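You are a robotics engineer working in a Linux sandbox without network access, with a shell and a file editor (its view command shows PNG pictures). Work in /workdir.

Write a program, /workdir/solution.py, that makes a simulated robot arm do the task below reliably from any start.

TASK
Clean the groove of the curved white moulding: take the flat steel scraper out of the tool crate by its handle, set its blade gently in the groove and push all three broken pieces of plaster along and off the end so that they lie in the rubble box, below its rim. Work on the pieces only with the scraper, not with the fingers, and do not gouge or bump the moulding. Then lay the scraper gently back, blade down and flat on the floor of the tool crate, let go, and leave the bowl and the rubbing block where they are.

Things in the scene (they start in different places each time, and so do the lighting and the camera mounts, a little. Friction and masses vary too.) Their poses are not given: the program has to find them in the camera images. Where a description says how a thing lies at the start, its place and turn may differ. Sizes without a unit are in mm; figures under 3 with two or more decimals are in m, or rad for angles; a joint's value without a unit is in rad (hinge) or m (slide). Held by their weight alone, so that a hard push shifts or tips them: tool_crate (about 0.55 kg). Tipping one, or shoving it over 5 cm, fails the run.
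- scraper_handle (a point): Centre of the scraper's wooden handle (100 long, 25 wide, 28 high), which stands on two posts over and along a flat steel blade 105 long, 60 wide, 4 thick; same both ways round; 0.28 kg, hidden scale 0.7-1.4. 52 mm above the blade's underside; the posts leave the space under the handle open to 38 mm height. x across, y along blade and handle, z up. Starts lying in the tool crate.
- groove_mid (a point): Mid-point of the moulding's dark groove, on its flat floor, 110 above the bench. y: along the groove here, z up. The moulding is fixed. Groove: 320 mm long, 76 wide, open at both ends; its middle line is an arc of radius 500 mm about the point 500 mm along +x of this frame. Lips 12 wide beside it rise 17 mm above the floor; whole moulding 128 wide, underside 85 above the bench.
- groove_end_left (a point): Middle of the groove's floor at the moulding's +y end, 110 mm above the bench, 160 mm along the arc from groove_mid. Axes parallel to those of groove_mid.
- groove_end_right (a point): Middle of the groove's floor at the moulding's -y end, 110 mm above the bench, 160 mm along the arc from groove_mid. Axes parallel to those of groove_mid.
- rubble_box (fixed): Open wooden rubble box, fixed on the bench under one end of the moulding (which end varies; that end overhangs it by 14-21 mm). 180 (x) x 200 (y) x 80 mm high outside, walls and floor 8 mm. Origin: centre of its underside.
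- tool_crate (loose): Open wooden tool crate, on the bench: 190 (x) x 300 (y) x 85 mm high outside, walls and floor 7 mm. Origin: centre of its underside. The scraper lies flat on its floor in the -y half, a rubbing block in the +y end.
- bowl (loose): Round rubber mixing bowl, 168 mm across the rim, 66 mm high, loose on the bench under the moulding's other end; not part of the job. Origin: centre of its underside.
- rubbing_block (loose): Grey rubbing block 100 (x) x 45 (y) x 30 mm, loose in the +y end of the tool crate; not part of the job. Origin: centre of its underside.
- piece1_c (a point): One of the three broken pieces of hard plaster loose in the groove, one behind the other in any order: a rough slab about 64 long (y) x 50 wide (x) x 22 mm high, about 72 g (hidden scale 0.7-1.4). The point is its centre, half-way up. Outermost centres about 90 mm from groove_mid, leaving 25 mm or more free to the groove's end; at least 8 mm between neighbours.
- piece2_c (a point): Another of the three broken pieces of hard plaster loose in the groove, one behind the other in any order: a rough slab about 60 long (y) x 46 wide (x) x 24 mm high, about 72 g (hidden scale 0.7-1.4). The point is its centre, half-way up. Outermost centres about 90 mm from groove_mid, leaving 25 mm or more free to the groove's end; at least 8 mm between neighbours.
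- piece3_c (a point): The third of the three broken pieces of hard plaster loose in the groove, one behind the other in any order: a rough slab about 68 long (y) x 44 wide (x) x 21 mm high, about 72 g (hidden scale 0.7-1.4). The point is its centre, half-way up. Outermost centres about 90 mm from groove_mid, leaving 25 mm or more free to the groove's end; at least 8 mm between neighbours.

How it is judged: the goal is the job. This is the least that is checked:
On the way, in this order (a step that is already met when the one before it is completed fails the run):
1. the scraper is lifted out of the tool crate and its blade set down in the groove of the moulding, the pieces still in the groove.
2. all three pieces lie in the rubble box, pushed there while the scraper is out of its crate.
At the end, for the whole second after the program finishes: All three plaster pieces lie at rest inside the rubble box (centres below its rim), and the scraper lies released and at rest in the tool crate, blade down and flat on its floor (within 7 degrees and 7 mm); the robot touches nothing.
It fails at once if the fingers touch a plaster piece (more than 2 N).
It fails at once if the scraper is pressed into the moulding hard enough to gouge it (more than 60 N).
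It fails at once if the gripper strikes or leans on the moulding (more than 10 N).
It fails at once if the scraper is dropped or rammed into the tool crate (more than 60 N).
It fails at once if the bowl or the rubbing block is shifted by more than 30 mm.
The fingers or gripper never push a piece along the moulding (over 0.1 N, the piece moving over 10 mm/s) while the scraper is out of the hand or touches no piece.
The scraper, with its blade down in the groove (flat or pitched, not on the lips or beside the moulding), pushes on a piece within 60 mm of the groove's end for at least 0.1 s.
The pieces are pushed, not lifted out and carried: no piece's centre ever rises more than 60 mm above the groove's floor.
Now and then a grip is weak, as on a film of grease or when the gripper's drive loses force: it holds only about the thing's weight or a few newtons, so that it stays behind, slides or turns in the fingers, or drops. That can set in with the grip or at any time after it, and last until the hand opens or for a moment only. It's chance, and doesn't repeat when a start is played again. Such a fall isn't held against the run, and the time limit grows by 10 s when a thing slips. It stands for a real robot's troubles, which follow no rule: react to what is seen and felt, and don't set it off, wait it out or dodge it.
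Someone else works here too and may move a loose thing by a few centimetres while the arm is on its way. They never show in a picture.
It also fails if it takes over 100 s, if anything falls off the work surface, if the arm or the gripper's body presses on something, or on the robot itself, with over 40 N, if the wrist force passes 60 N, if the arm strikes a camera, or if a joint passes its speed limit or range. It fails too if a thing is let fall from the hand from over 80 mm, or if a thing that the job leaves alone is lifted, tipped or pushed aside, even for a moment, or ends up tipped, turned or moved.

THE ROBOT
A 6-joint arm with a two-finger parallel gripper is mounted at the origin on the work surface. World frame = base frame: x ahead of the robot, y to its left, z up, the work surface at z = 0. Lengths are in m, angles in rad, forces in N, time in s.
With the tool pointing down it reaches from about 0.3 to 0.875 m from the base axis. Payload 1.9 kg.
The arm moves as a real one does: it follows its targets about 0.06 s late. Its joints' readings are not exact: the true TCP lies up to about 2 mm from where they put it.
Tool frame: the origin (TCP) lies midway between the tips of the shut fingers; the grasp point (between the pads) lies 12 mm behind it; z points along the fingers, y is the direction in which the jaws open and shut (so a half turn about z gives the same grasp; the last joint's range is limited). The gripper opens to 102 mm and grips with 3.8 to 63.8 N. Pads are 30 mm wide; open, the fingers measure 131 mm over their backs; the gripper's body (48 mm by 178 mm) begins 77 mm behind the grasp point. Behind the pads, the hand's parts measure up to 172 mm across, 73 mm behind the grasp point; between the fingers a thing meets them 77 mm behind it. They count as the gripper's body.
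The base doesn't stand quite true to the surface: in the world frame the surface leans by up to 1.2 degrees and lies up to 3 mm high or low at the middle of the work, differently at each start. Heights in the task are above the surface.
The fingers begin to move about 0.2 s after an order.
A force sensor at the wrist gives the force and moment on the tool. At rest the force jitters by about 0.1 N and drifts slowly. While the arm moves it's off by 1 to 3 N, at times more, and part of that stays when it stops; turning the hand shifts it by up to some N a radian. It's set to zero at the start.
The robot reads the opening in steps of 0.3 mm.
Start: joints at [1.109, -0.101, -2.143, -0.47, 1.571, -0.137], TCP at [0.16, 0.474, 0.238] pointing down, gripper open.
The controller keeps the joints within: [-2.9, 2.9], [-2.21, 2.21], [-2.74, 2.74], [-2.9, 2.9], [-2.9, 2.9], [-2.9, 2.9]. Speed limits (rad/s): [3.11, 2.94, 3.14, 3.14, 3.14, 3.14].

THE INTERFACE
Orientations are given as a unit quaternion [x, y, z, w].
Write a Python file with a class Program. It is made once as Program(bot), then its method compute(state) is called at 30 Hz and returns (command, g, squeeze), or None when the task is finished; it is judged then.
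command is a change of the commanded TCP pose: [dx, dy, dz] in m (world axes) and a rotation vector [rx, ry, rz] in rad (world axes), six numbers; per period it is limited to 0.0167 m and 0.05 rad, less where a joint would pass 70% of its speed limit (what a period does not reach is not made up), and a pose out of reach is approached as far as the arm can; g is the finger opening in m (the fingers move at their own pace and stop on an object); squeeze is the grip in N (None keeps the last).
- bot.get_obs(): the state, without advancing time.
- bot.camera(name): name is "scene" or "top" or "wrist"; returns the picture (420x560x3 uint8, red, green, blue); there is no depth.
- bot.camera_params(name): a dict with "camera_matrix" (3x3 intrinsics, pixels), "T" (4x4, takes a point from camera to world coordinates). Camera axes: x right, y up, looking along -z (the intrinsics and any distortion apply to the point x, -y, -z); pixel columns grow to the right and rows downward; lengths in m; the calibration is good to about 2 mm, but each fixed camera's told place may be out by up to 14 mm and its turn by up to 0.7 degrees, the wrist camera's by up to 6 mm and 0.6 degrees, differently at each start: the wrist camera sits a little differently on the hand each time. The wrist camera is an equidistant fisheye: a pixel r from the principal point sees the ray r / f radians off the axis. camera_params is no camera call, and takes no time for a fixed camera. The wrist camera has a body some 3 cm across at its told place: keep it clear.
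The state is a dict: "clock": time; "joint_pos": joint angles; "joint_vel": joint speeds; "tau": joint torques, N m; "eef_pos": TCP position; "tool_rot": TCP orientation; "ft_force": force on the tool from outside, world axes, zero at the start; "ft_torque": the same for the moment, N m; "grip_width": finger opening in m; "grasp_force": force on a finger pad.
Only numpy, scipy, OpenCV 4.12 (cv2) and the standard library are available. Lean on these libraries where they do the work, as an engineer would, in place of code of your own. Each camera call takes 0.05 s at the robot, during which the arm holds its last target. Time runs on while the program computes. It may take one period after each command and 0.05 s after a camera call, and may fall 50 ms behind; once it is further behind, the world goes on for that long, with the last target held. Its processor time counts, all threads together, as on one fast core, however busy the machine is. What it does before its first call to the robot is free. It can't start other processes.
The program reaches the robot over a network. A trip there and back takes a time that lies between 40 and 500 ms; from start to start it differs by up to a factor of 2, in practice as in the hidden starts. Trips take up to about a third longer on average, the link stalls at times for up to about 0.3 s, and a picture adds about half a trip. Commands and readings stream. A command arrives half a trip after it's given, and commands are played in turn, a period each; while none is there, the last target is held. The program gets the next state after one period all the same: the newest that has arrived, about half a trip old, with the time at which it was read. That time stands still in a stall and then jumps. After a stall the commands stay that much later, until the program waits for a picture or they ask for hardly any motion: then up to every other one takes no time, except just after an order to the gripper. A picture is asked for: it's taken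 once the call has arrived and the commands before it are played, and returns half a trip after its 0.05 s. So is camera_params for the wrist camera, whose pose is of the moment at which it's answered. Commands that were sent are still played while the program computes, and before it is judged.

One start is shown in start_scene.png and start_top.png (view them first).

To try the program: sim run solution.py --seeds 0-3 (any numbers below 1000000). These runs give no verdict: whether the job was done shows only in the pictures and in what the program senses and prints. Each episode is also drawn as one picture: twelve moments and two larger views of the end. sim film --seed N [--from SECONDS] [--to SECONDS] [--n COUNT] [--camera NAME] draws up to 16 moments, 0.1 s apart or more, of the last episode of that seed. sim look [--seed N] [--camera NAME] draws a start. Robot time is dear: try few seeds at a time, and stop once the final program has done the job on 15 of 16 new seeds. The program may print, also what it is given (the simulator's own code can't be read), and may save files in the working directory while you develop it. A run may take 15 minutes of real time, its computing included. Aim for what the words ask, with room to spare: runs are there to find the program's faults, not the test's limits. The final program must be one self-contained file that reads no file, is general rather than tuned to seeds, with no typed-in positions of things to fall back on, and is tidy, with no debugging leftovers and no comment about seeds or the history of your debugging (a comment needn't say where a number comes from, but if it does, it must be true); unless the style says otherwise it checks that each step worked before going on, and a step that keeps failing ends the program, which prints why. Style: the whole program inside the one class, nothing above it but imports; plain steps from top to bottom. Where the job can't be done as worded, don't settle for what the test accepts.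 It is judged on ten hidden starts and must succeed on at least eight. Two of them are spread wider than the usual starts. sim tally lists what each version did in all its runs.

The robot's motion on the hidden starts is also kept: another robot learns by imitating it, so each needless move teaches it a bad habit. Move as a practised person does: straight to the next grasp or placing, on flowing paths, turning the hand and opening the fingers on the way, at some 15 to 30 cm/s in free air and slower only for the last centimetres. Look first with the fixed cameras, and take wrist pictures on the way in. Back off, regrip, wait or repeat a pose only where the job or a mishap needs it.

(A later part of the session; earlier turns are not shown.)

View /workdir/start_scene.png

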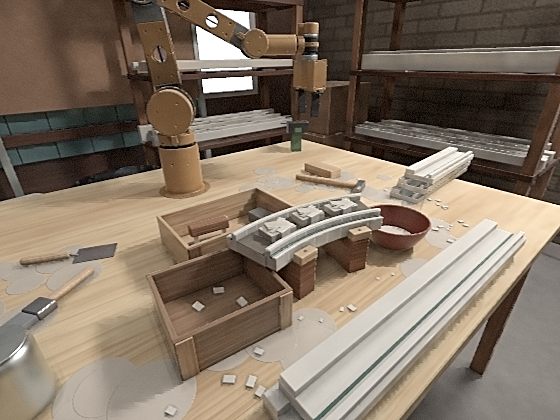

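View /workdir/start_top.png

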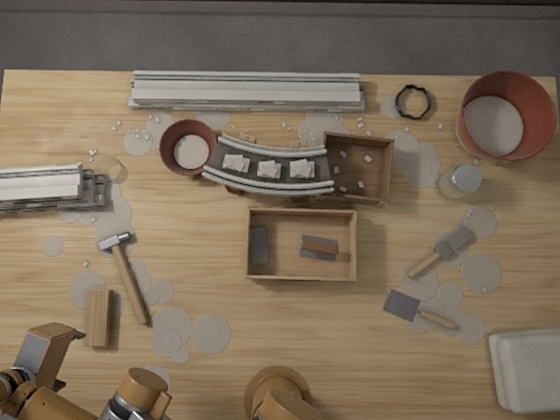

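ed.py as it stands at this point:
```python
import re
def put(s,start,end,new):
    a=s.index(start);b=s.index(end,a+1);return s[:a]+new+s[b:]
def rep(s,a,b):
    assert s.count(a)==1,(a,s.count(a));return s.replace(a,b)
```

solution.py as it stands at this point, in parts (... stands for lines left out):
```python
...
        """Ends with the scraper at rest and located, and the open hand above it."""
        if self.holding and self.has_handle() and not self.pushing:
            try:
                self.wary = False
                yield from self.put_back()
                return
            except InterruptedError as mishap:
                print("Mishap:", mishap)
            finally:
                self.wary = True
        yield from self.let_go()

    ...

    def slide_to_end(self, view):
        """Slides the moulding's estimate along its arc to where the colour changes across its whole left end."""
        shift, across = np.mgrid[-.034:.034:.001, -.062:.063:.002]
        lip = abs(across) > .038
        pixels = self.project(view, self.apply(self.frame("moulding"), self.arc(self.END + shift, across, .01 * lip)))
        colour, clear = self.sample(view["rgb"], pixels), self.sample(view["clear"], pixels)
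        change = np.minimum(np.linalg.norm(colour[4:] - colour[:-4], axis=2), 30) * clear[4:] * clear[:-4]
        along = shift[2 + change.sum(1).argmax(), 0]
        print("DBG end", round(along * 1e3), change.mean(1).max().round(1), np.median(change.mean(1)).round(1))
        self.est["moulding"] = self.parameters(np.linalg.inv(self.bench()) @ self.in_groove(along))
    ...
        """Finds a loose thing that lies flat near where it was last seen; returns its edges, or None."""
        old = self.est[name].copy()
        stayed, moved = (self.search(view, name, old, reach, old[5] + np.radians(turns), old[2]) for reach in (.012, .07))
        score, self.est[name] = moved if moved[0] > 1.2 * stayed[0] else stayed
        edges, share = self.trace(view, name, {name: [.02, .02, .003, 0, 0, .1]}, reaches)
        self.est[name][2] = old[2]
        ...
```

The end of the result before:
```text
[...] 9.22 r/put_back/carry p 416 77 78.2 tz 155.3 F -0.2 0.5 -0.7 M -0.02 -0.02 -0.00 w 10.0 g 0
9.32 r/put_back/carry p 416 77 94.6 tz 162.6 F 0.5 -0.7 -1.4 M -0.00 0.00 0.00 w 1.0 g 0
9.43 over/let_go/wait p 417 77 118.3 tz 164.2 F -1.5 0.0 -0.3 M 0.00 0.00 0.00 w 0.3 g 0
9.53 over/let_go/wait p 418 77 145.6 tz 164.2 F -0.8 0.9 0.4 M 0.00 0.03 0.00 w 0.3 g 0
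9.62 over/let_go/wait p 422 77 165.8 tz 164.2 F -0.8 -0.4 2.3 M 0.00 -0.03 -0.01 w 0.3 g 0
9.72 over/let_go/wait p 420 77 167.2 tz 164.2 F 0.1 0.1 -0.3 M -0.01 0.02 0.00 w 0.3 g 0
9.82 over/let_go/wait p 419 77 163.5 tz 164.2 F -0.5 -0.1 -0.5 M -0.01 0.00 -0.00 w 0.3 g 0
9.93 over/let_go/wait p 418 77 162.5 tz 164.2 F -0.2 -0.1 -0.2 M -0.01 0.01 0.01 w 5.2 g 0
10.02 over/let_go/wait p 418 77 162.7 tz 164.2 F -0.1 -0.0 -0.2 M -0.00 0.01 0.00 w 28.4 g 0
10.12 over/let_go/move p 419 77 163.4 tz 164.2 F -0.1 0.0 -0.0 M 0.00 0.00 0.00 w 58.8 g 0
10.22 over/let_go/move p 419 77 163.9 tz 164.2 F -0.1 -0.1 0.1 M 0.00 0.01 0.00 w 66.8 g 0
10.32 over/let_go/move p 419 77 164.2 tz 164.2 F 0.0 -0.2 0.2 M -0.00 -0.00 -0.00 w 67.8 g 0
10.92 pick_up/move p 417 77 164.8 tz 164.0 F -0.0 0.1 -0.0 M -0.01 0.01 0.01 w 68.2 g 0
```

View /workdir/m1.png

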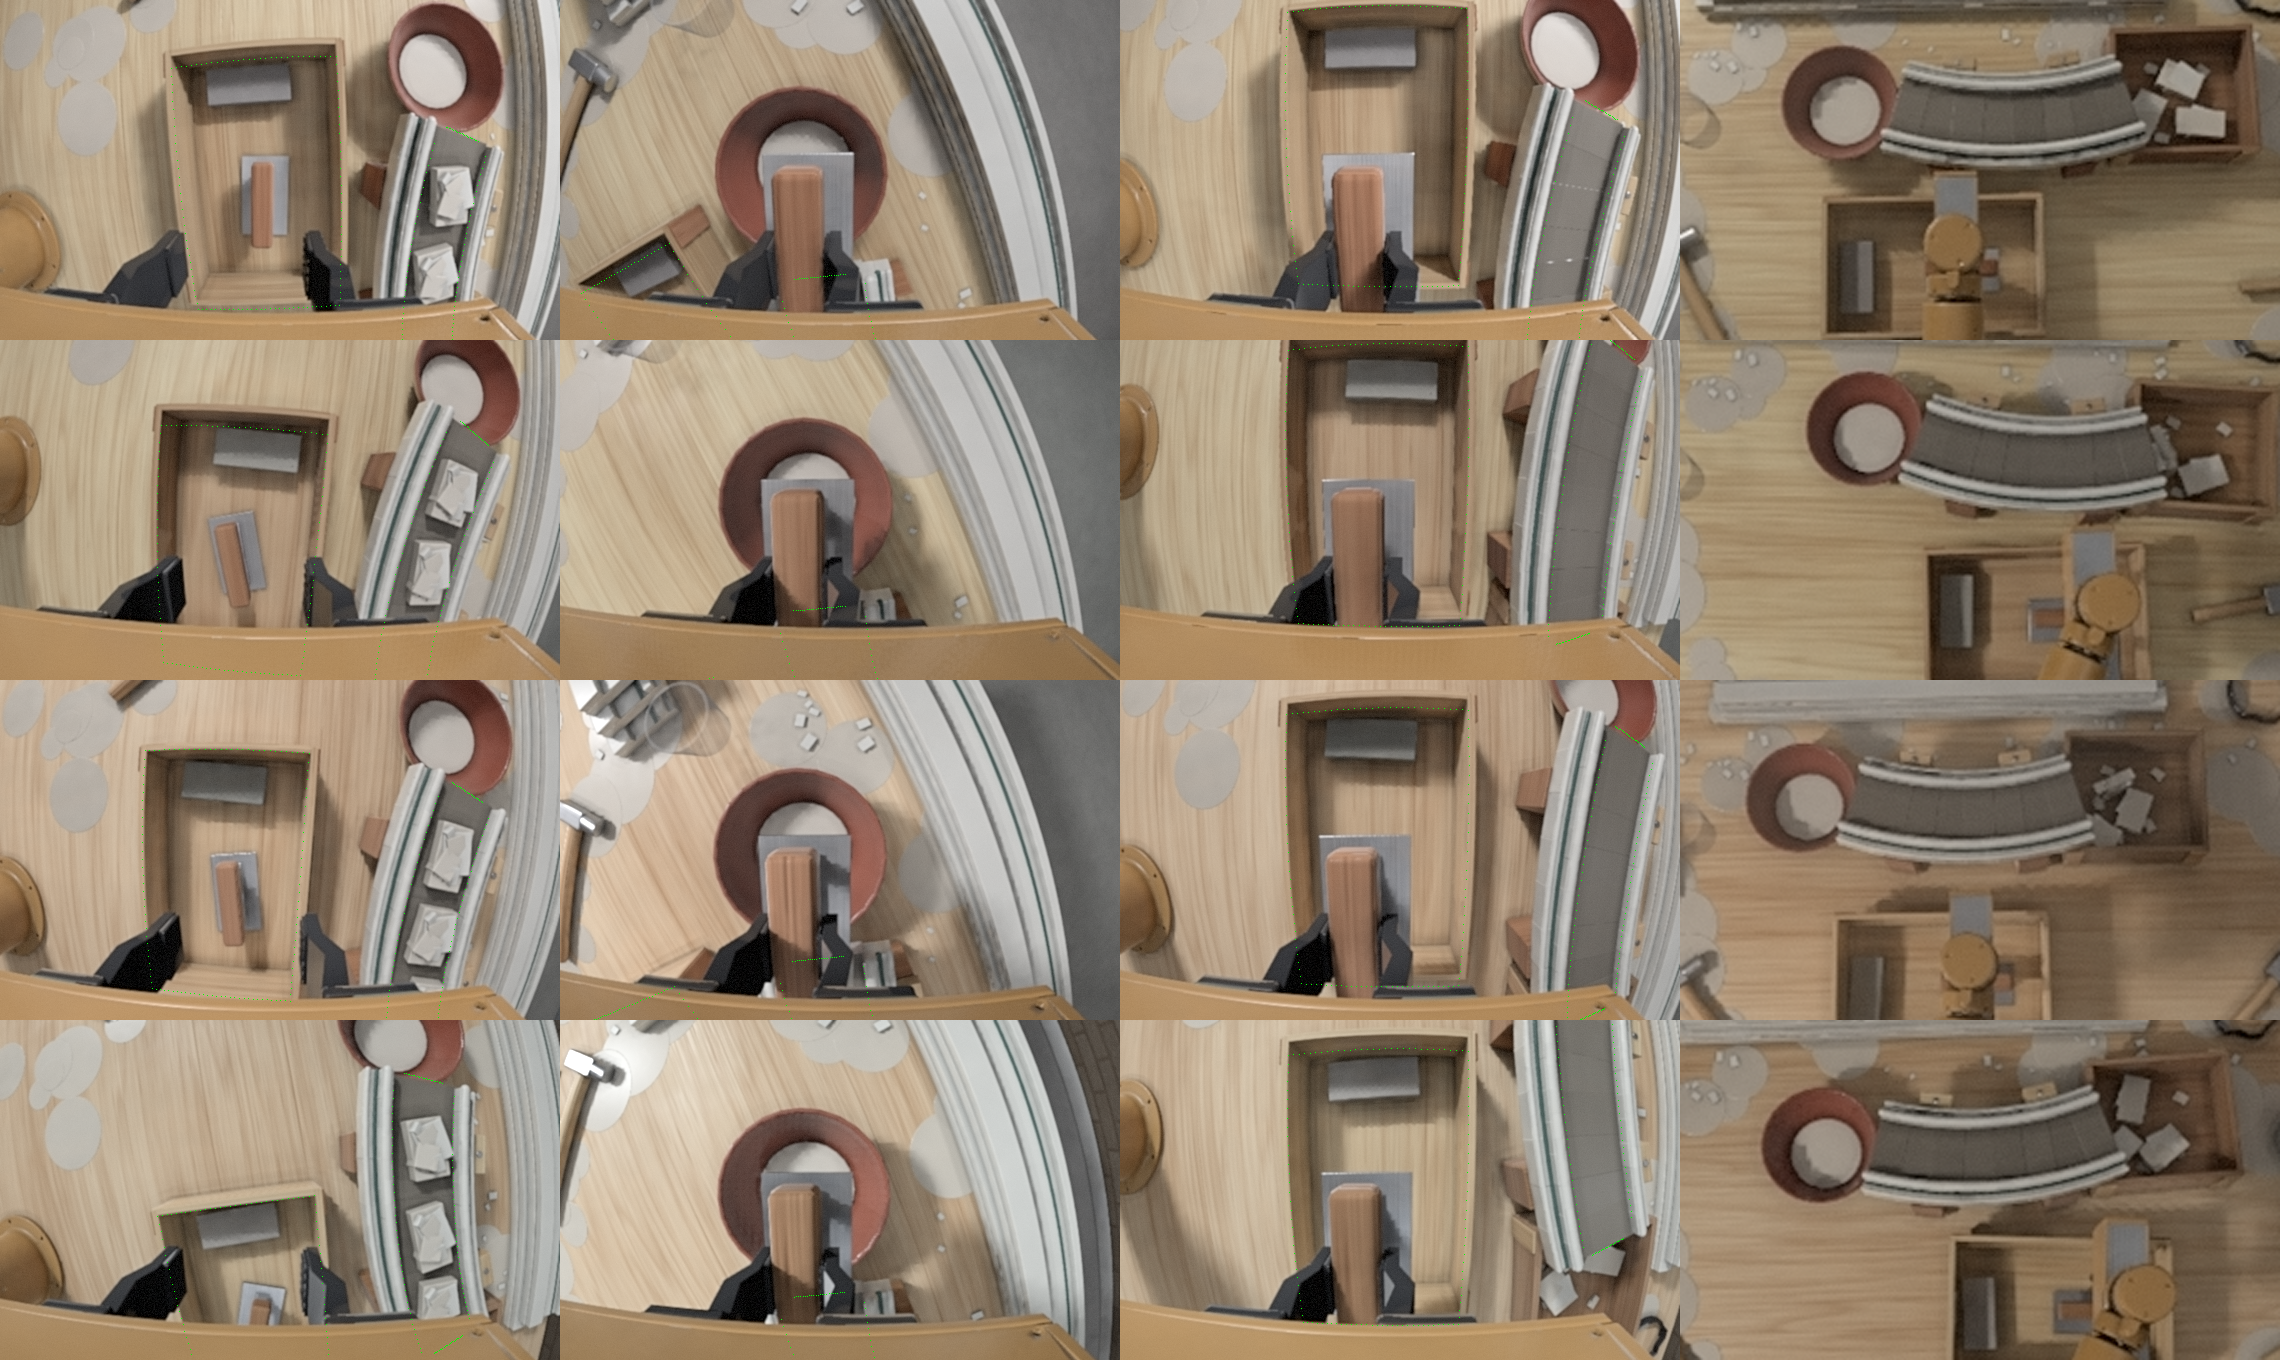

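```bash
cd /workdir; python3 - <<'E'
from ed import *
s=open('solution.py').read()
s=rep(s,'-.034:.034:.001','-.042:.042:.001')
s=rep(s,'change.sum(1).argmax()','(change @ (1 + lip[0])).argmax()')
s=rep(s,'''                self.wary = False
                yield from self.put_back()
                return
''','''                self.wary = False
                grasp = self.grasp_pose()
                if np.linalg.norm((self.target - grasp)[:3, 3]) > .07:
                    yield from self.put_back()
                    return
                yield from self.move(self.pose(z=.003) @ grasp, speed=.08)    # hardly lifted: straight back down
''')
s='\n'.join(l for l in s.split('\n') if 'DBG' not in l)
s=rep(s,'score, self.est[name] = moved','_, self.est[name] = moved')
open('solution.py','w').write(s)
E
cat solution.py; awk 'length>120{print FNR": "length}' solution.py; ls -t pics | grep _33
```

```bash
cd /workdir; sed -n 235,500p solution.py
```

```text
from itertools import product

import cv2
import numpy as np
from scipy.ndimage import gaussian_filter1d
from scipy.optimize import least_squares
from scipy.spatial.transform import Rotation


class Program:
    """Pushes the broken plaster out of the moulding's groove with the scraper.

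    The steps are generators that yield one command per period; job() lists them in order.
    A step raises InterruptedError for a mishap that a fresh grip can mend, and RuntimeError to give up.
    The "hand" frame sits at the TCP with the axes of a scraper held squarely: x across, y along, z up.
    """

    DT = 1 / 30
    FLIP = np.array([[0., 1, 0], [1, 0, 0], [0, 0, -1]])  # tool axes to hand axes
    MID_REACH = np.array([.55, 0])
    WIDEST, OPEN, NARROW, SQUEEZE = .102, .068, .052, 24.
    RADIUS, END, GROOVE_FLOOR, CRATE_FLOOR = .5, .1625, .11, .007
    TIP = .0525    # half the blade's length
    GRIP = .038    # height of the fingertips over the blade's underside
    HOVER = .07    # height of the last look over the grasp
    BOX = .028, .242    # centre of the rubble box from the middle of the groove
    PIECE_AREA = .06 * .046
    CARRY = .18    # height of the blade on the way between crate and moulding

    BLADE = np.array([[x, y, z] for x in (-.0295, .0295) for y in (-.052, .052) for z in (0, .004)])
    HANDLE = np.array([[i * x, j * y, .052 + k * z]
                       for x, y, z in ((.012, .0465, .011), (.009, .0465, .014), (.009, .0495, .011))
                       for i in (-1, 1) for j in (-1, 1) for k in (-1, 1)])
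    # Outline of the fully open fingers as the wrist camera sees them, in the hand frame.
    FINGERS = np.array([
        [[-62.7, 14.6, 74.1], [-65, 14.6, 52.7], [-58.2, 14.5, 33.6], [-58.1, 14.5, 5], [-48.2, 14.5, 10.5],
         [-51.5, -15.5, 3.1], [-51.3, -15.5, 21.6]],
        [[50.7, -15.9, 18.9], [50.7, -15.9, 2.4], [49.3, 14.1, 8], [58.1, 14.1, 5.3], [58.3, 14.1, 33.4],
         [64.9, 14.1, 52.2], [62.9, 14.1, 70.9]]]) / 1000

    # Standard deviations of (x, y, z, roll, pitch, yaw) for the fits.
    MOUNTS = {"top": [.007] * 3 + [.005] * 3, "scene": [.007] * 3 + [.005] * 3,
              "wrist": [.003] * 3 + [.005] * 3, "bench": [0, 0, .002, .01, .01, 0]}
    FLAT = [.02, .02, 0, 0, 0, .1]
    FREE = [.02, .02, .02, .3, .3, .2]
    IN_HAND = [.001, .01, .005, .1, .01, .01]

    def __init__(self, bot):
        cv2.setNumThreads(1)
        self.bot = bot
        self.est = {name: np.zeros(6) for name in self.MOUNTS}
        self.est["held"] = np.array([0, 0, -self.GRIP, 0, 0, 0])
        self.sightings = []
        self.opening = self.WIDEST
        self.holding = False
        self.grip = None        # a makeshift grip on a fallen scraper: the hand's pose on it, open and shut
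        self.pushing = False    # the scraper was last held in the groove, behind the pieces
        self.pushed = False     # the blade has been through the whole groove
        self.wary = True        # a weak grip interrupts the step
        self.readings = []
        self.steps = self.job()

    def compute(self, state):
        self.sense(state)
        try:
            return next(self.steps, None)
        except RuntimeError as reason:
            print("Gave up:", reason)
            return None

    # --------------------------------------------------------------- the steps

    def job(self):
        self.survey()
        yield from self.approach()
        for _ in range(6):
            try:
                yield from self.pick_up()
                if not self.pushed and self.grip is None:
                    yield from self.set_in_groove()
                    yield from self.push()
                    self.pushed = True
                yield from self.put_back()
            except InterruptedError as mishap:
                print("Mishap:", mishap)
                yield from self.recover()
            if self.pushed and self.lies_in_crate():
                if self.groove_is_clean():
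                    print("Done: the groove is clean and the scraper is back in its crate.")
                    return
                self.pushed = False
        raise RuntimeError("the job is still not done after six grips")

    def survey(self):
        """Finds everything roughly from above, and trues the wrist camera on the fingers."""
        self.target = self.hand
        self.cameras = {name: dict(self.bot.camera_params(name)) for name in ("top", "scene", "wrist")}
        self.cameras["wrist"]["T"] = np.linalg.inv(self.hand) @ self.cameras["wrist"]["T"]
        fingers, _ = self.trace(self.look("wrist"), "fingers", {"wrist": self.MOUNTS["wrist"]}, (14, 8, 4, 2))

        top = self.look("top")
        yaws = np.radians(np.arange(-45, 46, 3))
        _, self.est["moulding"] = self.search(top, "moulding", self.MID_REACH, .33, yaws, self.GROOVE_FLOOR, .004)
        moulding, share = self.trace(top, "moulding", {"moulding": self.FLAT}, (4, 3, 2))
        if share < .5:
            raise RuntimeError("the moulding is not to be seen")
        self.sightings = [fingers, moulding]
        # The low scene camera shows best how the groove leans.
        profile, share = self.trace(self.look("scene"), "moulding", {"scene": self.MOUNTS["scene"]}, (12, 6, 3, 2))
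        if share > .5:
            self.sightings.append(profile)

        score, self.est["crate"] = self.search(top, "crate", self.MID_REACH, .33, yaws, 0, .004)
        if score < .06:
            raise RuntimeError("the tool crate is not to be seen")
        yaws = self.est["crate"][5] + np.radians(np.arange(-60, 61, 4))
        score, self.est["scraper"] = self.search(top, "scraper", self.est["crate"], .11, yaws, self.CRATE_FLOOR)
        if score < .2:
            raise RuntimeError("the scraper is not to be seen in the crate")

        # The rubble box is at the end that the red bowl is not at.
        along, across = np.mgrid[.17:.33:.004, -.09:.09:.004]
        ends = [self.apply(self.frame("moulding"), self.arc(end * along, across, -.06)) for end in (-1, 1)]
        red = [np.percentile(self.sample(top["red"], self.project(top, points)), 90) for points in ends]
        if abs(red[0] - red[1]) < .03:
            raise RuntimeError("cannot tell the bowl from the rubble box")
        self.way = 1 if red[0] > red[1] else -1
        self.old_rubble = self.rubble(top)

    def approach(self):
        """Measures the moulding and the crate from close by on the way to the scraper."""
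        scraper, moulding = self.est["scraper"], self.est["moulding"]
        # The camera sees 0.15 m ahead at the groove's height, which has to take in the left end.
        end, yaw = self.in_groove(self.END)[:3, 3], scraper[5] / 2
        x = max(scraper[0], moulding[0] - .18)
        y = np.clip(scraper[1] + .05, end[1] - (.15 + (end[0] - x) * np.sin(yaw)) / np.cos(yaw), end[1] - .06)
        self.opening = self.OPEN
        yield from self.move(self.pose(x, y, .25, yaw=yaw), speed=.3)
        view = self.look("wrist")
        _, self.est["moulding"] = self.search(view, "moulding", moulding, .035, moulding[5:], moulding[2])
        self.trace(view, "moulding", {"moulding": [.01, .005, 0, 0, 0, .015]}, (7, 3))
        self.slide_to_end(view)
        edges, share = self.trace(view, "moulding", {"moulding": [.003, .001, 0, 0, 0, .003]}, (3, 2))
        if share < .3:
            raise RuntimeError("the wrist camera does not see the moulding")
        for name in ("crate", "scraper"):    # the top camera's error is much the same for all three
            self.est[name][:2] += self.est["moulding"][:2] - moulding[:2]
        seen = edges, self.sight_crate(view), self.sight_scraper(view)
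        self.sightings += [edges for edges in seen if edges]
        self.adjust_scene()

        for height in (self.HOVER, 2 * self.HOVER):
            yield from self.move(self.grasp_pose() @ self.pose(z=height))
            view = self.look("wrist")
            edges = self.sight_scraper(view)
            if edges:
                break
        else:
            raise RuntimeError("the wrist camera does not see the scraper in the crate")
        self.sightings += [edges, self.find_edges(view, "moulding", 6)]
        self.adjust_scene()
        spots = self.project(view, self.apply(self.frame("scraper"), np.linspace([0, -.04, .06], [0, .04, .06], 30)))
        self.handle_hue = [np.median(self.sample(view[feature], spots[None])) for feature in ("red", "brown")]

    def pick_up(self):
        """Comes down from above the scraper and grips its handle."""
        grasp = self.grasp_pose()
        across = (np.linalg.inv(self.frame("crate")) @ grasp)[0, 3]
        if self.lies_in_crate():
            self.opening = np.clip(2 * (.065 - abs(across)), .032, self.OPEN)    # clear of the crate's walls
        idle = self.force()
        arrived = yield from self.move(grasp, via=[self.behind(grasp, .05)], speed=.15, blend=.015,
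                                       last=(.03, .07), stop=lambda: np.linalg.norm(self.force() - idle) > 8)
        if not arrived:
            raise InterruptedError("the fingers met something on the way to the handle")
        self.opening = 0
        yield from self.wait(lambda: self.state["grasp_force"] > .7 * self.SQUEEZE, 2)
        reached = self.pose(z=self.hand[2, 3] - grasp[2, 3]) @ grasp
        held = np.linalg.inv(reached) @ self.frame("scraper") if self.grip is None else np.linalg.inv(self.grip[1])
        self.est["held"] = self.parameters(held)
        if not self.has_handle() or self.grip_is_weak(1):
            raise InterruptedError("no firm grip on the handle")
        self.holding = True

    def set_in_groove(self):
        """Carries the scraper to the end by the bowl and sets the front of its blade on the groove's floor."""
        along, across, up = self.groove_coordinates(self.target @ self.pose(*self.est["held"]))
        if self.pushing and abs(along) < self.END and abs(across) < .012 and abs(up) < .008:
            return
        self.pushing = False
        behind = -self.way * (self.END + self.TIP + .005)
        yield from self.carry(self.in_groove(behind, up=.04))
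        if not self.sits_as_gripped(self.look("wrist")):
            raise InterruptedError("the scraper has shifted in the fingers")
        # Gliding in through the open end, the blade cannot land on top of a piece.
        glide = self.hand_for(self.in_groove(behind, up=.011))[:3, 3]
        yield from self.set_down(self.in_groove(behind + self.way * .025), via=[glide], doubt=.006)

    def push(self):
        """Slides the blade along the arc to the end by the box, giving way to the floor and the lips."""
        start, across, up = self.groove_coordinates(self.target @ self.pose(*self.est["held"]))
        finish = self.way * (self.END - self.TIP + .006)
        askew = self.parameters(np.linalg.inv(self.hand_for(self.in_groove(start))) @ self.target)[5]
        begin, lift, sideways = self.hand, .0005, 0.
        for along in self.timed(np.linspace([start], [finish], 100), .09, accel=.25)[:, 0]:
            self.pushing = abs(along) < self.END - .02
            load = (self.force(5) - self.hanging) @ self.hand[:3, :3]
            if np.linalg.norm(self.hand[:3, 3] - begin[:3, 3]) > .005:
                if np.linalg.norm(load) > 28:
                    self.pushing = False
                    raise InterruptedError("the blade is jammed")
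                lift = np.clip(lift + np.clip(load[2] - 1, -1, 6) * .0004 * self.DT, -.002, .006)
                sideways = np.clip(sideways + np.sign(load[0]) * (abs(load[0]) > 3) * .003 * self.DT, -.006, .006)
            # What the touch showed of the floor's height is mostly a lean, so it fades along the groove.
            gone = abs(along - start)
            height = up - np.clip(up, -.004, .004) * gone / .4 + lift
            unsettled = max(1 - gone / .04, 0)
            place = self.in_groove(along, unsettled * across + sideways, height) @ self.pose(yaw=unsettled * askew)
            yield self.command(self.hand_for(place))
            self.mind_grip()
        self.pushing = False

    def put_back(self):
        """Lays the scraper on the free part of the crate's floor and lets go."""
        spot = self.pose(y=-.035, z=self.CRATE_FLOOR)
        side = round(self.pose(*self.est["held"])[2, 0])
        if side:
            # Picked up on its side: stand it on a long edge of the blade, from where it settles upright.
            spot = (self.pose(y=-.02, z=self.CRATE_FLOOR, yaw=-np.pi / 2)
                    @ self.pose(x=-side * .03, pitch=-side * .8) @ self.pose(x=side * .03))
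        yield from self.carry(self.frame("crate") @ self.pose(z=self.CARRY - spot[2, 3]) @ spot)
        view = self.look("wrist")
        square = not side and self.sits_as_gripped(view)
        self.blank(view["clear"], self.project(view, self.apply(self.placed(view, "held"), np.r_[self.BLADE, self.HANDLE])))
        self.sight_crate(view)
        yield from self.set_down(self.frame("crate") @ spot, doubt=.005 if square else .015)
        yield from self.let_go()

    def let_go(self):
        """Opens the fingers, draws them off the handle and sees how the scraper lies."""
        left_at = self.hand @ self.pose(*self.est["held"])
        if self.pushing and not self.has_handle():
            left_at = left_at @ self.pose(y=-self.way * self.TIP)    # the fingers slid off its front
        along, across, _ = self.groove_coordinates(left_at)
        floor = self.GROOVE_FLOOR if abs(along) < self.END and abs(across) < .064 else self.CRATE_FLOOR
        self.est["scraper"] = np.r_[left_at[:2, 3], floor, 0, 0, self.parameters(left_at)[5]]

        self.opening = self.OPEN if self.grip is None else self.NARROW
        self.holding, self.grip = False, None
        if not (yield from self.wait(lambda: self.state["grip_width"] > .031, 2.5)):
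            raise RuntimeError("the fingers do not open")
        above = self.grasp_pose() @ self.pose(z=self.HOVER)
        above[2, 3] = max(above[2, 3], self.target[2, 3])
        yield from self.move(above, via=[self.behind(self.target, .9 * (above[2, 3] - self.target[2, 3]))])
        if not self.sight_scraper(self.look("wrist")):
            yield from self.find_scraper(left_at)

    def recover(self):
        """Ends with the scraper at rest and located, and the open hand above it."""
        if self.holding and self.has_handle() and not self.pushing:
            try:
                self.wary = False
                grasp = self.grasp_pose()
                if np.linalg.norm((self.target - grasp)[:3, 3]) > .07:
                    yield from self.put_back()
                    return
                yield from self.move(self.pose(z=.003) @ grasp, speed=.08)    # hardly lifted: straight back down
            except InterruptedError as mishap:
                print("Mishap:", mishap)
            finally:
                self.wary = True
        yield from self.let_go()

    def find_scraper(self, near):
        """Locates a scraper that has fallen in any attitude, and brings the open hand above it."""
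< truncated lines 276-584 >
... out < -.001, abs(out - .008) < .005
            bars[yaw] = np.float32(inside / inside.sum() - around / around.sum())

        # First the handle: a bar of its colour, at a height at which the views agree.
        for view in views:
            unlike = ((view["red"] - self.handle_hue[0]) / .07) ** 2 + ((view["brown"] - self.handle_hue[1]) / .3) ** 2
            view["handle"] = np.float32(np.exp(-unlike) * view["clear"])
        peaks = []
        for z in np.arange(.015, .2, .006):
            points = self.apply(self.bench(), np.dstack([X, Y, np.full(X.shape, z)]))
            plan = sum(self.sample(view["handle"], self.project(view, points)) for view in views)
            for yaw, bar in bars.items():
                _, peak, _, (j, i) = cv2.minMaxLoc(cv2.matchTemplate(plan, bar, cv2.TM_CCORR))
                peaks.append((peak, X[i + half, 0], Y[0, j + half], z, yaw))
        peak, *centre, yaw = max(peaks)
        if peak < .5 * len(views):
            return 0

        # Then the blade: the turn about the handle that puts the whole outline on edges.
        def refine(estimate, reaches):
            self.est["fallen"] = estimate
            for reach in reaches:
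                self.adjust([self.find_edges(view, "fallen", reach) for view in views], {"fallen": self.FREE})
            edges = [self.find_edges(view, "fallen", 4) for view in views]
            share = sum((abs(self.misfit(e)) < 1).sum() for e in edges) / max(sum(e["visible"] for e in edges), 100)
            posts = np.mean([self.posts_show(view, self.frame("fallen")) for view in views])
            lowest = self.headroom(self.apply(self.frame("fallen"), np.array([[0, 0, .002], [0, 0, .052]]))).min()
            return (share + .3 * posts) * (1 if lowest > -.008 else .7), self.est["fallen"].copy()

        tries = []
        for roll, pitch in product((-.5, 0, .5), np.linspace(-1.85, 1.85, 13)):
            origin = centre - self.pose(0, 0, 0, roll, pitch, yaw)[:3, 2] * .052
            tries.append(refine(np.r_[origin, roll, pitch, yaw], (9, 5)))
        tries.sort(key=lambda t: -t[0])
        share, self.est["scraper"] = max((refine(t[1], (6, 4, 3, 2)) for t in tries[:6]), key=lambda t: t[0])
        return share

    def posts_show(self, view, scraper):
        """From 0 to 1, how much greyer the places of the two steel posts are than what lies beside them."""
        points = np.array([[[0, end * (.036 + beside), z] for end in (-1, 1) for z in np.linspace(.01, .032, 6)]
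                           for beside in (0, -.012, .012)])
        post, *beside = self.sample(view["grey"], self.project(view, self.apply(scraper, points)))
        return np.clip((post - np.max(beside, 0)) / .08, 0, 1).mean()

    def adjust_scene(self):
        """Fits the things, the bench and the camera mounts to all sightings together."""
        self.adjust(self.sightings, {**self.MOUNTS, "moulding": self.FLAT, "crate": self.FLAT, "scraper": self.FLAT})

    def make_view(self, name, rgb, hand, opening):
        """A picture with its colour features and a mask of what the gripper leaves visible."""
        rgb = cv2.GaussianBlur(rgb.astype(np.float32), (0, 0), .6)
        red, green, blue = cv2.split(cv2.log(rgb + 8))
        view = dict(name=name, hand=hand if name == "wrist" else np.eye(4), rgb=rgb,
                    light=green, white=blue, bright=cv2.exp(green) / 120,
                    grey=np.clip(blue - red, -.5, .1), brown=red - blue, red=red + blue - 2 * green,
                    clear=np.ones(red.shape, np.uint8))
        if name == "wrist":
            for side, finger in zip((-1, 1), self.FINGERS):
                corners = np.r_[finger, [[side * .05, -.015, .08]]] + [side * (opening - self.WIDEST) / 2, 0, 0]
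                self.blank(view["clear"], self.project(view, self.apply(hand, corners)))
            edge = self.project(view, self.apply(hand, np.linspace([-.09, .027, .104], [.13, .027, .104], 12)))
            cv2.fillPoly(view["clear"], [np.int32(np.r_[edge, [[2000, 2000], [-2000, 2000]]])], 0)
        else:
            body = np.array(list(product((-.09, .09), (-.03, .03), (.085, .19))))
            self.blank(view["clear"], self.project(view, self.apply(hand, body)))
        return view

    @staticmethod
    def blank(mask, pixels):
        hull = cv2.convexHull(np.int32(np.round(pixels)))
        cv2.fillConvexPoly(mask, hull, 0)
        cv2.polylines(mask, [hull], True, 0, 5)

    def eye(self, view):
        """World pose of the camera, with the fitted correction to its told pose."""
        return view["hand"] @ self.cameras[view["name"]]["T"] @ self.pose(*self.est[view["name"]])

    def project(self, view, points):
        T, K = self.eye(view), self.cameras[view["name"]]["camera_matrix"]
        p = (points - T[:3, 3]) @ (T[:3, :3] * [1, -1, -1])
        if view["name"] == "wrist":
            r = np.hypot(p[..., 0], p[..., 1]) + 1e-9
            scale = np.arctan2(r, p[..., 2]) / r
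        else:
            scale = 1 / p[..., 2]
        return p[..., :2] * scale[..., None] * K.diagonal()[:2] + K[:2, 2]

    @staticmethod
    def sample(image, pixels):
        return cv2.remap(image, pixels.astype(np.float32), None, cv2.INTER_LINEAR)

    def pattern(self, view, name, x, y):
        """How a thing looks from above: (feature, height, where it is high, where it is low)."""
        if name == "moulding":
            across = abs(np.hypot(x - self.RADIUS, y) - self.RADIUS)
            beyond = abs(np.arctan2(y, self.RADIUS - x)) * self.RADIUS - self.END
            lips, floor = abs(across - .045) < .007, abs(across - .031) < .005
            return [("white", .015, lips & (beyond < 0), floor & (beyond < 0) | lips & (abs(beyond - .018) < .014))]
        if name == "crate":
            out = np.maximum(abs(x) - .095, abs(y) - .15)
            rim, flanks = abs(out + .0035) < .0035, (abs(out + .011) < .003) | (abs(out - .003) < .002)
            block = "grey", .03, (out < -.007) & (y > .06), (abs(x) < .09) & (abs(y - .157) < .012)
            return [("light", .085, rim, flanks)] + [block] * (view["name"] == "wrist")
        out = np.maximum(abs(x) - .03, abs(y) - self.TIP)
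        return [("grey", .004, (out < 0) & (abs(x) > .014), abs(out - .006) < .005),
                ("brown", .06, (abs(x) < .011) & (abs(y) < .048), (abs(abs(x) - .019) < .005) & (abs(y) < .048))]

    def search(self, view, name, centre, reach, yaws, height, step=.003):
        """Best match of a thing's pattern on the bench near centre: (score, estimate)."""
        size = {"moulding": .21, "crate": .19, "scraper": .08}[name]
        half = round(size / step)
        x, y = np.mgrid[-half:half + 1, -half:half + 1].astype(np.float32) * step
        n = round(reach / step) + half
        X, Y = np.mgrid[-n:n + 1, -n:n + 1] * step + np.reshape(centre[:2], (2, 1, 1))
        plans = []
        for feature, up, _, _ in self.pattern(view, name, x, y):
            points = np.dstack([X, Y, np.full(X.shape, height + up)])
            pixels = self.project(view, self.apply(self.bench(), points))
            plan, clear = self.sample(view[feature], pixels), np.float32(self.sample(view["clear"] * 255, pixels) == 255)
            surround = cv2.blur(plan * clear, (25, 25)) / (cv2.blur(clear, (25, 25)) + 1e-6)
            plans.append(np.clip(plan - surround, -.5, .5) * clear)
        best = (-np.inf, None)
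        for yaw in yaws:
            c, s = float(np.cos(yaw)), float(np.sin(yaw))
            score = sum(cv2.matchTemplate(plan, np.float32(high / high.sum() - low / low.sum()), cv2.TM_CCORR)
                        for plan, (_, _, high, low) in zip(plans, self.pattern(view, name, c * x + s * y, c * y - s * x)))
            _, peak, _, (j, i) = cv2.minMaxLoc(score)
            if peak > best[0]:
                best = peak, np.array([X[i + half, 0], Y[0, j + half], height, 0, 0, yaw])
        return best

    def placed(self, view, name):
        """World pose of a thing when the picture was taken."""
        if name == "fingers":
            return view["hand"]
        return view["hand"] @ self.pose(*self.est[name]) if name == "held" else self.frame(name)

    def outlines(self, view, name):
        """Edges of a thing in its own frame: (feature, signed, corners, points per side, visible mask).

        Seen from the camera, a signed edge has the higher feature value on its left.
        """
        T, clear = self.placed(view, name), view["clear"]
        if name == "fingers":
            return [("bright", True, finger, 6, np.ones_like(clear)) for finger in self.FINGERS]
        if name == "crate":
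            ring = np.array([[1, 1, 1], [-1, 1, 1], [-1, -1, 1], [1, -1, 1], [1, 1, 1]])
            return [("light", False, ring * [.0875, .1427, .0835], 16, clear)]
        if name == "moulding" and view["name"] == "scene":
            # Its silhouette: the underside's near edges and the far lip's crest.
            along, across = np.linspace(-.15, .15, 81), np.linspace(-.055, .055, 25)
            lines = self.arc(-self.END, across, -.025), self.arc(along, .064, -.025), self.arc(-along, -.046, .0165)
            return [("grey", True, line, 1, clear) for line in lines]
        if name == "moulding":
            eye = self.apply(np.linalg.inv(T), self.eye(view)[:3, 3])
            edges = []
            for side in (-1, 1):
                # The dark floor ends at the lip's foot, or at its crest where the lip hides the foot.
                along = side * np.linspace(.15, -.15, 41)
                foot = self.arc(along, side * .038)
                outward = self.arc(along, side * 1.038) - foot
                slope = ((eye - foot) * outward).sum(1) / eye[2]
                hidden = np.maximum(.015 * slope, 0)
                edges.append(("bright", True, self.arc(along, side * (.038 - hidden)), 1, clear))
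                # Past an end, the camera sees the white end face or else whatever lies below.
                end = self.arc(side * self.END, side * np.array([-.022, .022]))
                facing = (eye - end[0]) @ np.cross(end[1] - end[0], [0, 0, -1]) > .1 * .044 * eye[2]
                edges.append(("bright" if facing else "rgb", True, end, 12, clear))
            return edges
        # A fallen scraper's blade mirrors its surroundings, so any change of colour may be its edge.
        edges, features = [], ("handle", "rgb") if name == "fallen" else ("brown", "grey")
        for feature, solid in zip(features, (self.HANDLE, self.BLADE)):
            pixels = self.project(view, self.apply(T, solid))
            hull = cv2.convexHull(np.float32(pixels), clockwise=True, returnPoints=False).ravel()
            edges.append((feature, True, solid[np.r_[hull, hull[0]]], None, clear))
            clear = clear.copy()
            self.blank(clear, pixels)
        return edges

    def find_edges(self, view, name, reach):
        """Pairs points on a thing's edges with image edges up to reach pixels away."""
        T, pairs, visible = self.placed(view, name), [], 0
        offsets = np.arange(-reach - 1, reach + 1.1, .5)
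        for feature, signed, corners, count, clear in self.outlines(view, name):
            sides = np.diff(corners, axis=0)
            counts = np.full(len(sides), count) if count else np.int32(np.linalg.norm(sides, axis=1) / .006)
            share = np.concatenate([(np.arange(k) + 1) / (k + 1) for k in counts])
            sides = np.repeat(sides, counts, 0)
            points = np.repeat(corners[:-1], counts, 0) + share[:, None] * sides
            pixels = self.project(view, self.apply(T, points))
            normal = (self.project(view, self.apply(T, points + .01 * sides)) - pixels)[:, ::-1] * [1, -1]
            normal /= np.linalg.norm(normal, axis=1, keepdims=True)
            lines = pixels[:, None] + normal[:, None] * offsets[:, None]
            profile = self.sample(view[feature], lines)
            rise = profile[:, 3:] - profile[:, :-3]
            if feature == "rgb":
                rise = np.linalg.norm(rise, axis=2) / (250 if name == "fallen" else 120)
            rise = np.maximum(rise, 0) if signed else abs(rise)
            if feature in ("grey", "brown", "handle"):
                # Hue tells which edge it is; the sharper change of the whole colour tells where.
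                colours = self.sample(view["rgb"], lines)
                rise = np.sqrt(np.minimum(rise, .4 if feature == "handle" else .1) * np.linalg.norm(colours[:, 3:] - colours[:, :-3], axis=2) / 150)
            at = offsets[3:] - .75
            k = (rise * (1 - .4 * (at / reach) ** 2))[:, 1:-1].argmax(1) + 1
            before, peak, after = (rise[np.arange(len(k)), k + d] for d in (-1, 0, 1))
            shift = at[k] + np.clip(.25 * (after - before) / np.maximum(2 * peak - before - after, 1e-6), -.5, .5)
            found = pixels + normal * shift[:, None]
            seen = self.sample(clear, np.stack([pixels, found - 2 * normal, found + 2 * normal], 1)).all(1)
            visible += seen.sum()
            pairs.append(np.c_[points, found, normal][seen & (peak > .04)])
        pairs = np.concatenate(pairs)
        return dict(view=view, name=name, points=pairs[:, :3], found=pairs[:, 3:5], normal=pairs[:, 5:], visible=visible)

    def misfit(self, edges):
        pixels = self.project(edges["view"], self.apply(self.placed(edges["view"], edges["name"]), edges["points"]))
        return ((pixels - edges["found"]) * edges["normal"]).sum(1)

    def adjust(self, sightings, spreads):
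        """Fits the estimates named in spreads to the sighted edges; a spread of zero holds a value."""
        names = list(spreads)
        spread = np.array([spreads[k] for k in names])
        now = np.array([self.est[k] for k in names])
        prior = np.array([0 * self.est[k] if k in self.MOUNTS else self.est[k] for k in names])
        free = spread > 0

        def residuals(x):
            now[free] = prior[free] + x * spread[free]
            self.est.update(zip(names, now))
            return np.concatenate([x] + [weight * self.misfit(e) for weight, e in zip(weights, sightings)])

        for _ in range(3):
            errors = [abs(self.misfit(e)) for e in sightings]
            weights = [.5 / np.hypot(1, error / max(np.median(np.r_[error, 0]), .6)) for error in errors]
            residuals(least_squares(residuals, (now - prior)[free] / spread[free], method="lm", ftol=.05).x)

    def trace(self, view, name, spreads, reaches=(5, 3, 2)):
        """Pulls a thing's outline onto the picture: (edges, share of the visible outline that fits)."""
        for reach in reaches:
            edges = self.find_edges(view, name, reach)
            self.adjust([edges], spreads)
        return edges, (abs(self.misfit(edges)) < 1).sum() / max(edges["visible"], 12)
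234: 124
298: 121
309: 125
379: 128
435: 132
454: 127
565: 122
583: 122
702: 121
709: 122
785: 148
795: 121
film_63_33.png
film_33_16.png
```

```text
        self.sight_crate(view)
        yield from self.set_down(self.frame("crate") @ spot, doubt=.005 if square else .015)
        yield from self.let_go()

    def let_go(self):
        """Opens the fingers, draws them off the handle and sees how the scraper lies."""
        left_at = self.hand @ self.pose(*self.est["held"])
        if self.pushing and not self.has_handle():
            left_at = left_at @ self.pose(y=-self.way * self.TIP)    # the fingers slid off its front
        along, across, _ = self.groove_coordinates(left_at)
        floor = self.GROOVE_FLOOR if abs(along) < self.END and abs(across) < .064 else self.CRATE_FLOOR
        self.est["scraper"] = np.r_[left_at[:2, 3], floor, 0, 0, self.parameters(left_at)[5]]

        self.opening = self.OPEN if self.grip is None else self.NARROW
        self.holding, self.grip = False, None
        if not (yield from self.wait(lambda: self.state["grip_width"] > .031, 2.5)):
            raise RuntimeError("the fingers do not open")
        above = self.grasp_pose() @ self.pose(z=self.HOVER)
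        above[2, 3] = max(above[2, 3], self.target[2, 3])
        yield from self.move(above, via=[self.behind(self.target, .9 * (above[2, 3] - self.target[2, 3]))])
        if not self.sight_scraper(self.look("wrist")):
            yield from self.find_scraper(left_at)

    def recover(self):
        """Ends with the scraper at rest and located, and the open hand above it."""
        if self.holding and self.has_handle() and not self.pushing:
            try:
                self.wary = False
                grasp = self.grasp_pose()
                if np.linalg.norm((self.target - grasp)[:3, 3]) > .07:
                    yield from self.put_back()
                    return
                yield from self.move(self.pose(z=.003) @ grasp, speed=.08)    # hardly lifted: straight back down
            except InterruptedError as mishap:
                print("Mishap:", mishap)
            finally:
                self.wary = True
        yield from self.let_go()

    def find_scraper(self, near):
        """Locates a scraper that has fallen in any attitude, and brings the open hand above it."""
        self.pushing, self.opening, views = False, self.WIDEST, []
        for shift in (-.06, .04, .03):
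            station = self.pose(near[0, 3] + shift, near[1, 3] - .04, .26)
            yield from self.move(station, via=[[*self.target[:2, 3], .26]], speed=.2)
            views.append(self.look("wrist"))
            if len(views) > 1:
                if self.sight_fallen(views, near[:3, 3]) < .45:
                    raise RuntimeError("the fallen scraper is not to be found")
                near = self.frame("scraper") @ self.pose(z=.052)
        self.choose_grip()
        above = self.grasp_pose() @ self.pose(z=self.HOVER)
        yield from self.move(above, via=[[*above[:2, 3], .26]], speed=.15, turning=(0, .26 - above[2, 3]))

    def choose_grip(self):
        """Picks the plainest grip on the handle that keeps the gripper clear of everything else."""
        scraper, best = self.frame("scraper"), (np.inf,)
        # Of the scraper's two like ends, take the one that suits the last joint's range.
        turn = self.est["scraper"][5] - np.arctan2(scraper[1, 3], scraper[0, 3])
        if not 1 - np.pi < turn <= 1:
            self.est["scraper"] = self.est["scraper"] * [1, 1, 1, -1, -1, 1] - [0, 0, 0, 0, 0, np.sign(turn) * np.pi]
            scraper = self.frame("scraper")
        body = list(product(np.linspace(-.089, .089, 24), (-.024, -.008, .008, .024), (.085, .11, .14)))
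        choices = (0, -1, 1), (0, -.15, .15, -.3, .3), (0, -.25, .25, -.5, .5), (0, -.02, .02, -.035, .035), (.014, .006)
        for side, askew, lean, slide, depth in product(*choices):
            if side and slide:
                continue    # from the side, a finger has to pass between the posts
            opening = self.NARROW if side or askew or lean or slide or depth < .014 else self.OPEN
            fingers = [(i * (opening / 2 + thick), y, z) for i in (-1, 1) for y in (-.015, 0, .015)
                       for z, thick in ((0, 0), (0, .007), (.017, .007), (.033, .007), (.05, .014), (.07, .014))]
            centre, tips = self.pose(0, slide, .052, pitch=side * np.pi / 2), self.pose(roll=lean) @ self.pose(z=-depth)
            grip = centre @ self.pose(pitch=askew) @ tips
            tilt = np.arccos(min((scraper @ grip)[2, 2], 1))
            room = self.headroom(self.apply(scraper @ grip, np.array(body + fingers))).min()
            cost = tilt ** 2 + 2 * abs(askew) + abs(lean) + abs(side) + 10 * (abs(slide) - depth) + 200 * max(.005 - room, 0)
            if tilt < .9 and room > 0 and cost < best[0]:
                best = cost, opening, grip, centre @ tips
        if best[0] == np.inf:
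            raise RuntimeError("the scraper lies where the fingers cannot get at its handle")
        self.opening = best[1]
        self.grip = None if self.opening == self.OPEN else best[2:]

    def headroom(self, points):
        """Height of world points over the bench, the two boxes and the moulding."""
        x, y, z = self.apply(np.linalg.inv(self.frame("crate")), points).T
        out = np.maximum(abs(x) - .095, abs(y) - .15)
        ground = np.where(abs(out + .0035) < .008, .085, self.CRATE_FLOOR * (out < 0))
        x, y, _ = self.apply(np.linalg.inv(self.frame("moulding")), points).T
        out = np.maximum(abs(x - self.BOX[0]) - .09, abs(self.way * y - self.BOX[1]) - .1)
        ground = np.maximum(ground, np.where(abs(out + .004) < .012, .08, .008 * (out < 0)))
        along = abs(np.arctan2(y, self.RADIUS - x)) * self.RADIUS
        across = abs(np.hypot(y, self.RADIUS - x) - self.RADIUS)
        top = self.GROOVE_FLOOR + np.where(across > .033, .017, 0 if self.pushed else .024)
        return z - np.where((along < self.END + .005) & (across < .069), top, ground)

    # -------------------------------------------------------------- the checks

    def has_handle(self):
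        return .018 < self.state["grip_width"] < .04

    def grip_is_weak(self, count=3):
        return all(state["grasp_force"] < .5 * self.SQUEEZE for state in self.readings[-count:])

    def mind_grip(self):
        if self.holding and not self.has_handle():
            raise InterruptedError("the scraper has left the fingers")
        if self.holding and self.wary and self.grip_is_weak():
            raise InterruptedError("the grip has gone weak")

    def sits_as_gripped(self, view):
        """Whether the scraper sits in the fingers as it was gripped; if not, its place in them is updated."""
        self.mind_grip()
        square, tries = self.est["held"].copy(), []
        for y, z, roll in product((0, -.012, .012, -.024, .024, -.036, .036), (0, -.012), (0, -.25, .25)):
            self.est["held"] = square + [0, y, z, roll, 0, 0]
            _, share = self.trace(view, "held", {"held": self.IN_HAND}, (8, 4, 2))
            tries.append((share, self.est["held"]))
            if len(tries) == 1 and share > .55 and (abs(self.est["held"] - square)[1:4] < [.007, .007, .09]).all():
                self.est["held"] = square
                return True
        self.est["held"] = max(tries, key=lambda t: t[0])[1]
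        return False

    def lies_in_crate(self):
        T = np.linalg.inv(self.frame("crate")) @ self.frame("scraper")
        return (abs(T[:3, 3] - [0, 0, self.CRATE_FLOOR]) < [.088, .143, .005]).all() and T[2, 2] > np.cos(.1)

    def groove_is_clean(self):
        """Whether no plaster shows in the groove; if so, it has to show in the rubble box."""
        top = self.look("top")
        along, across = np.mgrid[-.15:.15:.003, -.06:.06:.003]
        pixels = self.project(top, self.apply(self.frame("moulding"), self.arc(along, across, .015)))
        white, clear = self.sample(top["white"], pixels), self.sample(top["clear"], pixels) > 0
        plaster = white > np.percentile(white[across > .038], 75) - .25
        if (plaster & clear & (abs(across) < .024)).sum() * .003 ** 2 > .3 * self.PIECE_AREA:
            return False
        if self.rubble(top) - self.old_rubble < .7 * self.PIECE_AREA:
            raise RuntimeError("the pieces have left the groove but do not show in the rubble box")
        return True

    def rubble(self, top):
        """Area of plaster seen through the rubble box's mouth."""
        x, y = np.mgrid[-.045:.105:.003, .175:.32:.003]
        points = np.dstack([x, self.way * y, np.full(x.shape, -.03)])
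        return (self.sample(top["grey"], self.project(top, self.apply(self.frame("moulding"), points))) > -.3).sum() * .003 ** 2

    # ------------------------------------------------------------------ motion

    def sense(self, state):
        self.state = state
        self.hand = self.pose(*state["eef_pos"])
        self.hand[:3, :3] = Rotation.from_quat(state["tool_rot"]).as_matrix() @ self.FLIP
        if not self.readings or state["clock"] > self.readings[-1]["clock"]:
            self.readings = self.readings[-29:] + [state]

    def force(self, count=3):
        return np.median([state["ft_force"] for state in self.readings[-count:]], axis=0)

    def command(self, goal):
        """The command that takes the hand's target to goal."""
        self.stride = goal[:3, 3] - self.target[:3, 3]
        turn = Rotation.from_matrix(goal[:3, :3] @ self.target[:3, :3].T).as_rotvec()
        self.target = goal
        return np.r_[self.stride, turn], self.opening, self.SQUEEZE

    def wait(self, done, seconds):
        for _ in range(round(seconds / self.DT)):
            if done():
                return True
            yield self.command(self.target)
        return False

    def timed(self, points, limit, accel=.7):
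        """Resamples a line to one point per period, from rest to rest, within a speed limit."""
        s = np.r_[0, np.cumsum(np.linalg.norm(np.diff(points, axis=0), axis=1) + 1e-9)]
        cap = np.broadcast_to(limit, s.shape) ** 2
        cap[[0, -1]] = 0
        v = np.sqrt((cap + 2 * accel * abs(s - s[:, None])).min(1))
        t = np.r_[0, np.cumsum(2 * np.diff(s) / (v[1:] + v[:-1]))]
        ticks = np.arange(-2 * self.DT, t[-1] + 4 * self.DT, self.DT)
        path = np.column_stack([np.interp(ticks, t, column) for column in points.T])
        return gaussian_filter1d(path, 1.5, axis=0, mode="nearest", truncate=2)

    def move(self, goal, via=(), speed=.25, blend=.03, last=(0, 1), turning=(0, 0), stop=None):
        """Moves the hand to goal, rounding the via corners; returns False if stop() cut it short.

        last is a final (distance, speed); turning is the distance without a turn at the (start, end).
        """
        start = self.target
        corners = np.array([start[:3, 3], *via, goal[:3, 3]])
        line, u = [corners[:1]], np.linspace(0, 1, 15)[:, None]
        for before, corner, after in zip(corners, corners[1:], corners[2:]):
            a, b = (d * min(.5, blend / (np.linalg.norm(d) + 1e-9)) for d in (before - corner, after - corner))
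            line.append(corner + a * (1 - u) ** 2 + b * u ** 2)
        line = np.concatenate(line + [corners[-1:]])
        lengths = np.r_[0, np.cumsum(np.linalg.norm(np.diff(line, axis=0), axis=1) + 1e-9)]
        s = np.linspace(0, lengths[-1], 150)
        turn = Rotation.from_matrix(goal[:3, :3] @ start[:3, :3].T).as_rotvec()
        # The turn is a fourth coordinate, as the travel of a point 0.25 m from the axis.
        swing = .25 * np.linalg.norm(turn) + 1e-9
        turned = np.sin(np.interp(s, [min(turning[0], s[-1] / 2), s[-1] - np.clip(turning[1], 0, .8 * s[-1])], [0, np.pi / 2])) ** 2
        points = np.column_stack([np.interp(s, lengths, column) for column in line.T] + [swing * turned])
        for point in self.timed(points, np.where(s > s[-1] - last[0], last[1], speed)):
            if stop and stop():
                return False
            step = self.pose(*point[:3])
            step[:3, :3] = Rotation.from_rotvec(turn * point[3] / swing).as_matrix() @ start[:3, :3]
            yield self.command(step)
            self.mind_grip()
        return True

    def carry(self, place):
        """Lifts the scraper clear of what is around it and takes it to place."""
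        rise = max(self.CARRY + self.GRIP - self.target[2, 3], 0)
        via = [self.target[:3, 3] + [0, 0, rise]]
        if self.grip is not None:
            free = self.behind(self.target, .04)
            via = [free, free + [0, 0, rise]]
        try:
            yield from self.move(self.hand_for(place), via, .25 if self.grip is None else .15, rise / 2, turning=(rise / 2, 0))
        except InterruptedError:
            for _ in range(6):    # brake gently
                yield self.command(self.pose(*.65 * self.stride) @ self.target)
            raise

    def set_down(self, place, via=(), doubt=.005):
        """Lowers the blade on to place, feeling for the floor within the doubt about its height."""
        goal = self.hand_for(place)
        self.hanging = self.force(1)
        arrived = yield from self.move(self.pose(z=doubt) @ goal, via, speed=.2, blend=.015, last=(.012, .05),
                                       stop=lambda: self.force()[2] - self.hanging[2] > 6)
        if not arrived:
            yield from self.move(self.pose(z=.005) @ self.hand)
            raise InterruptedError("the blade met something on the way down")
        for _ in range(round(8 / self.DT)):
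            settled = np.ptp([state["eef_pos"] for state in self.readings[-5:]], axis=0).max() < .002
            if self.force(2)[2] - self.hanging[2] > (1.6 if settled else 6):
                # The readings are late: take back what has been ordered beyond the touch.
                yield self.command(self.pose(z=min(self.hand[2, 3] - self.target[2, 3], .01)) @ self.target)
                return
            if self.hand[2, 3] < goal[2, 3] - doubt - .006:
                break
            sink = .004 * self.DT * (self.hand[2, 3] - self.target[2, 3] < .003)
            yield self.command(self.pose(z=-sink) @ self.target)
            self.mind_grip()
        raise InterruptedError("no floor is felt under the blade")

    def grasp_pose(self):
        return self.frame("scraper") @ (self.pose(z=self.GRIP) if self.grip is None else self.grip[0])

    @staticmethod
    def behind(hand, distance):
        return hand[:3, 3] + distance * hand[:3, 2]

    def hand_for(self, place):
        """Pose of the hand that puts the held scraper at place."""
        return place @ np.linalg.inv(self.pose(*self.est["held"]))

    # ---------------------------------------------------------------- geometry

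    @staticmethod
    def pose(x=0., y=0., z=0., roll=0., pitch=0., yaw=0.):
        """4x4 pose: a lean about the x and y axes, then a turn about z."""
        c, s = np.cos(yaw), np.sin(yaw)
        T = np.array([[c, -s, 0, x], [s, c, 0, y], [0, 0, 1, z], [0, 0, 0, 1.]])
        T[:3, :3] = T[:3, :3] @ cv2.Rodrigues(np.array([roll, pitch, 0.]))[0]
```

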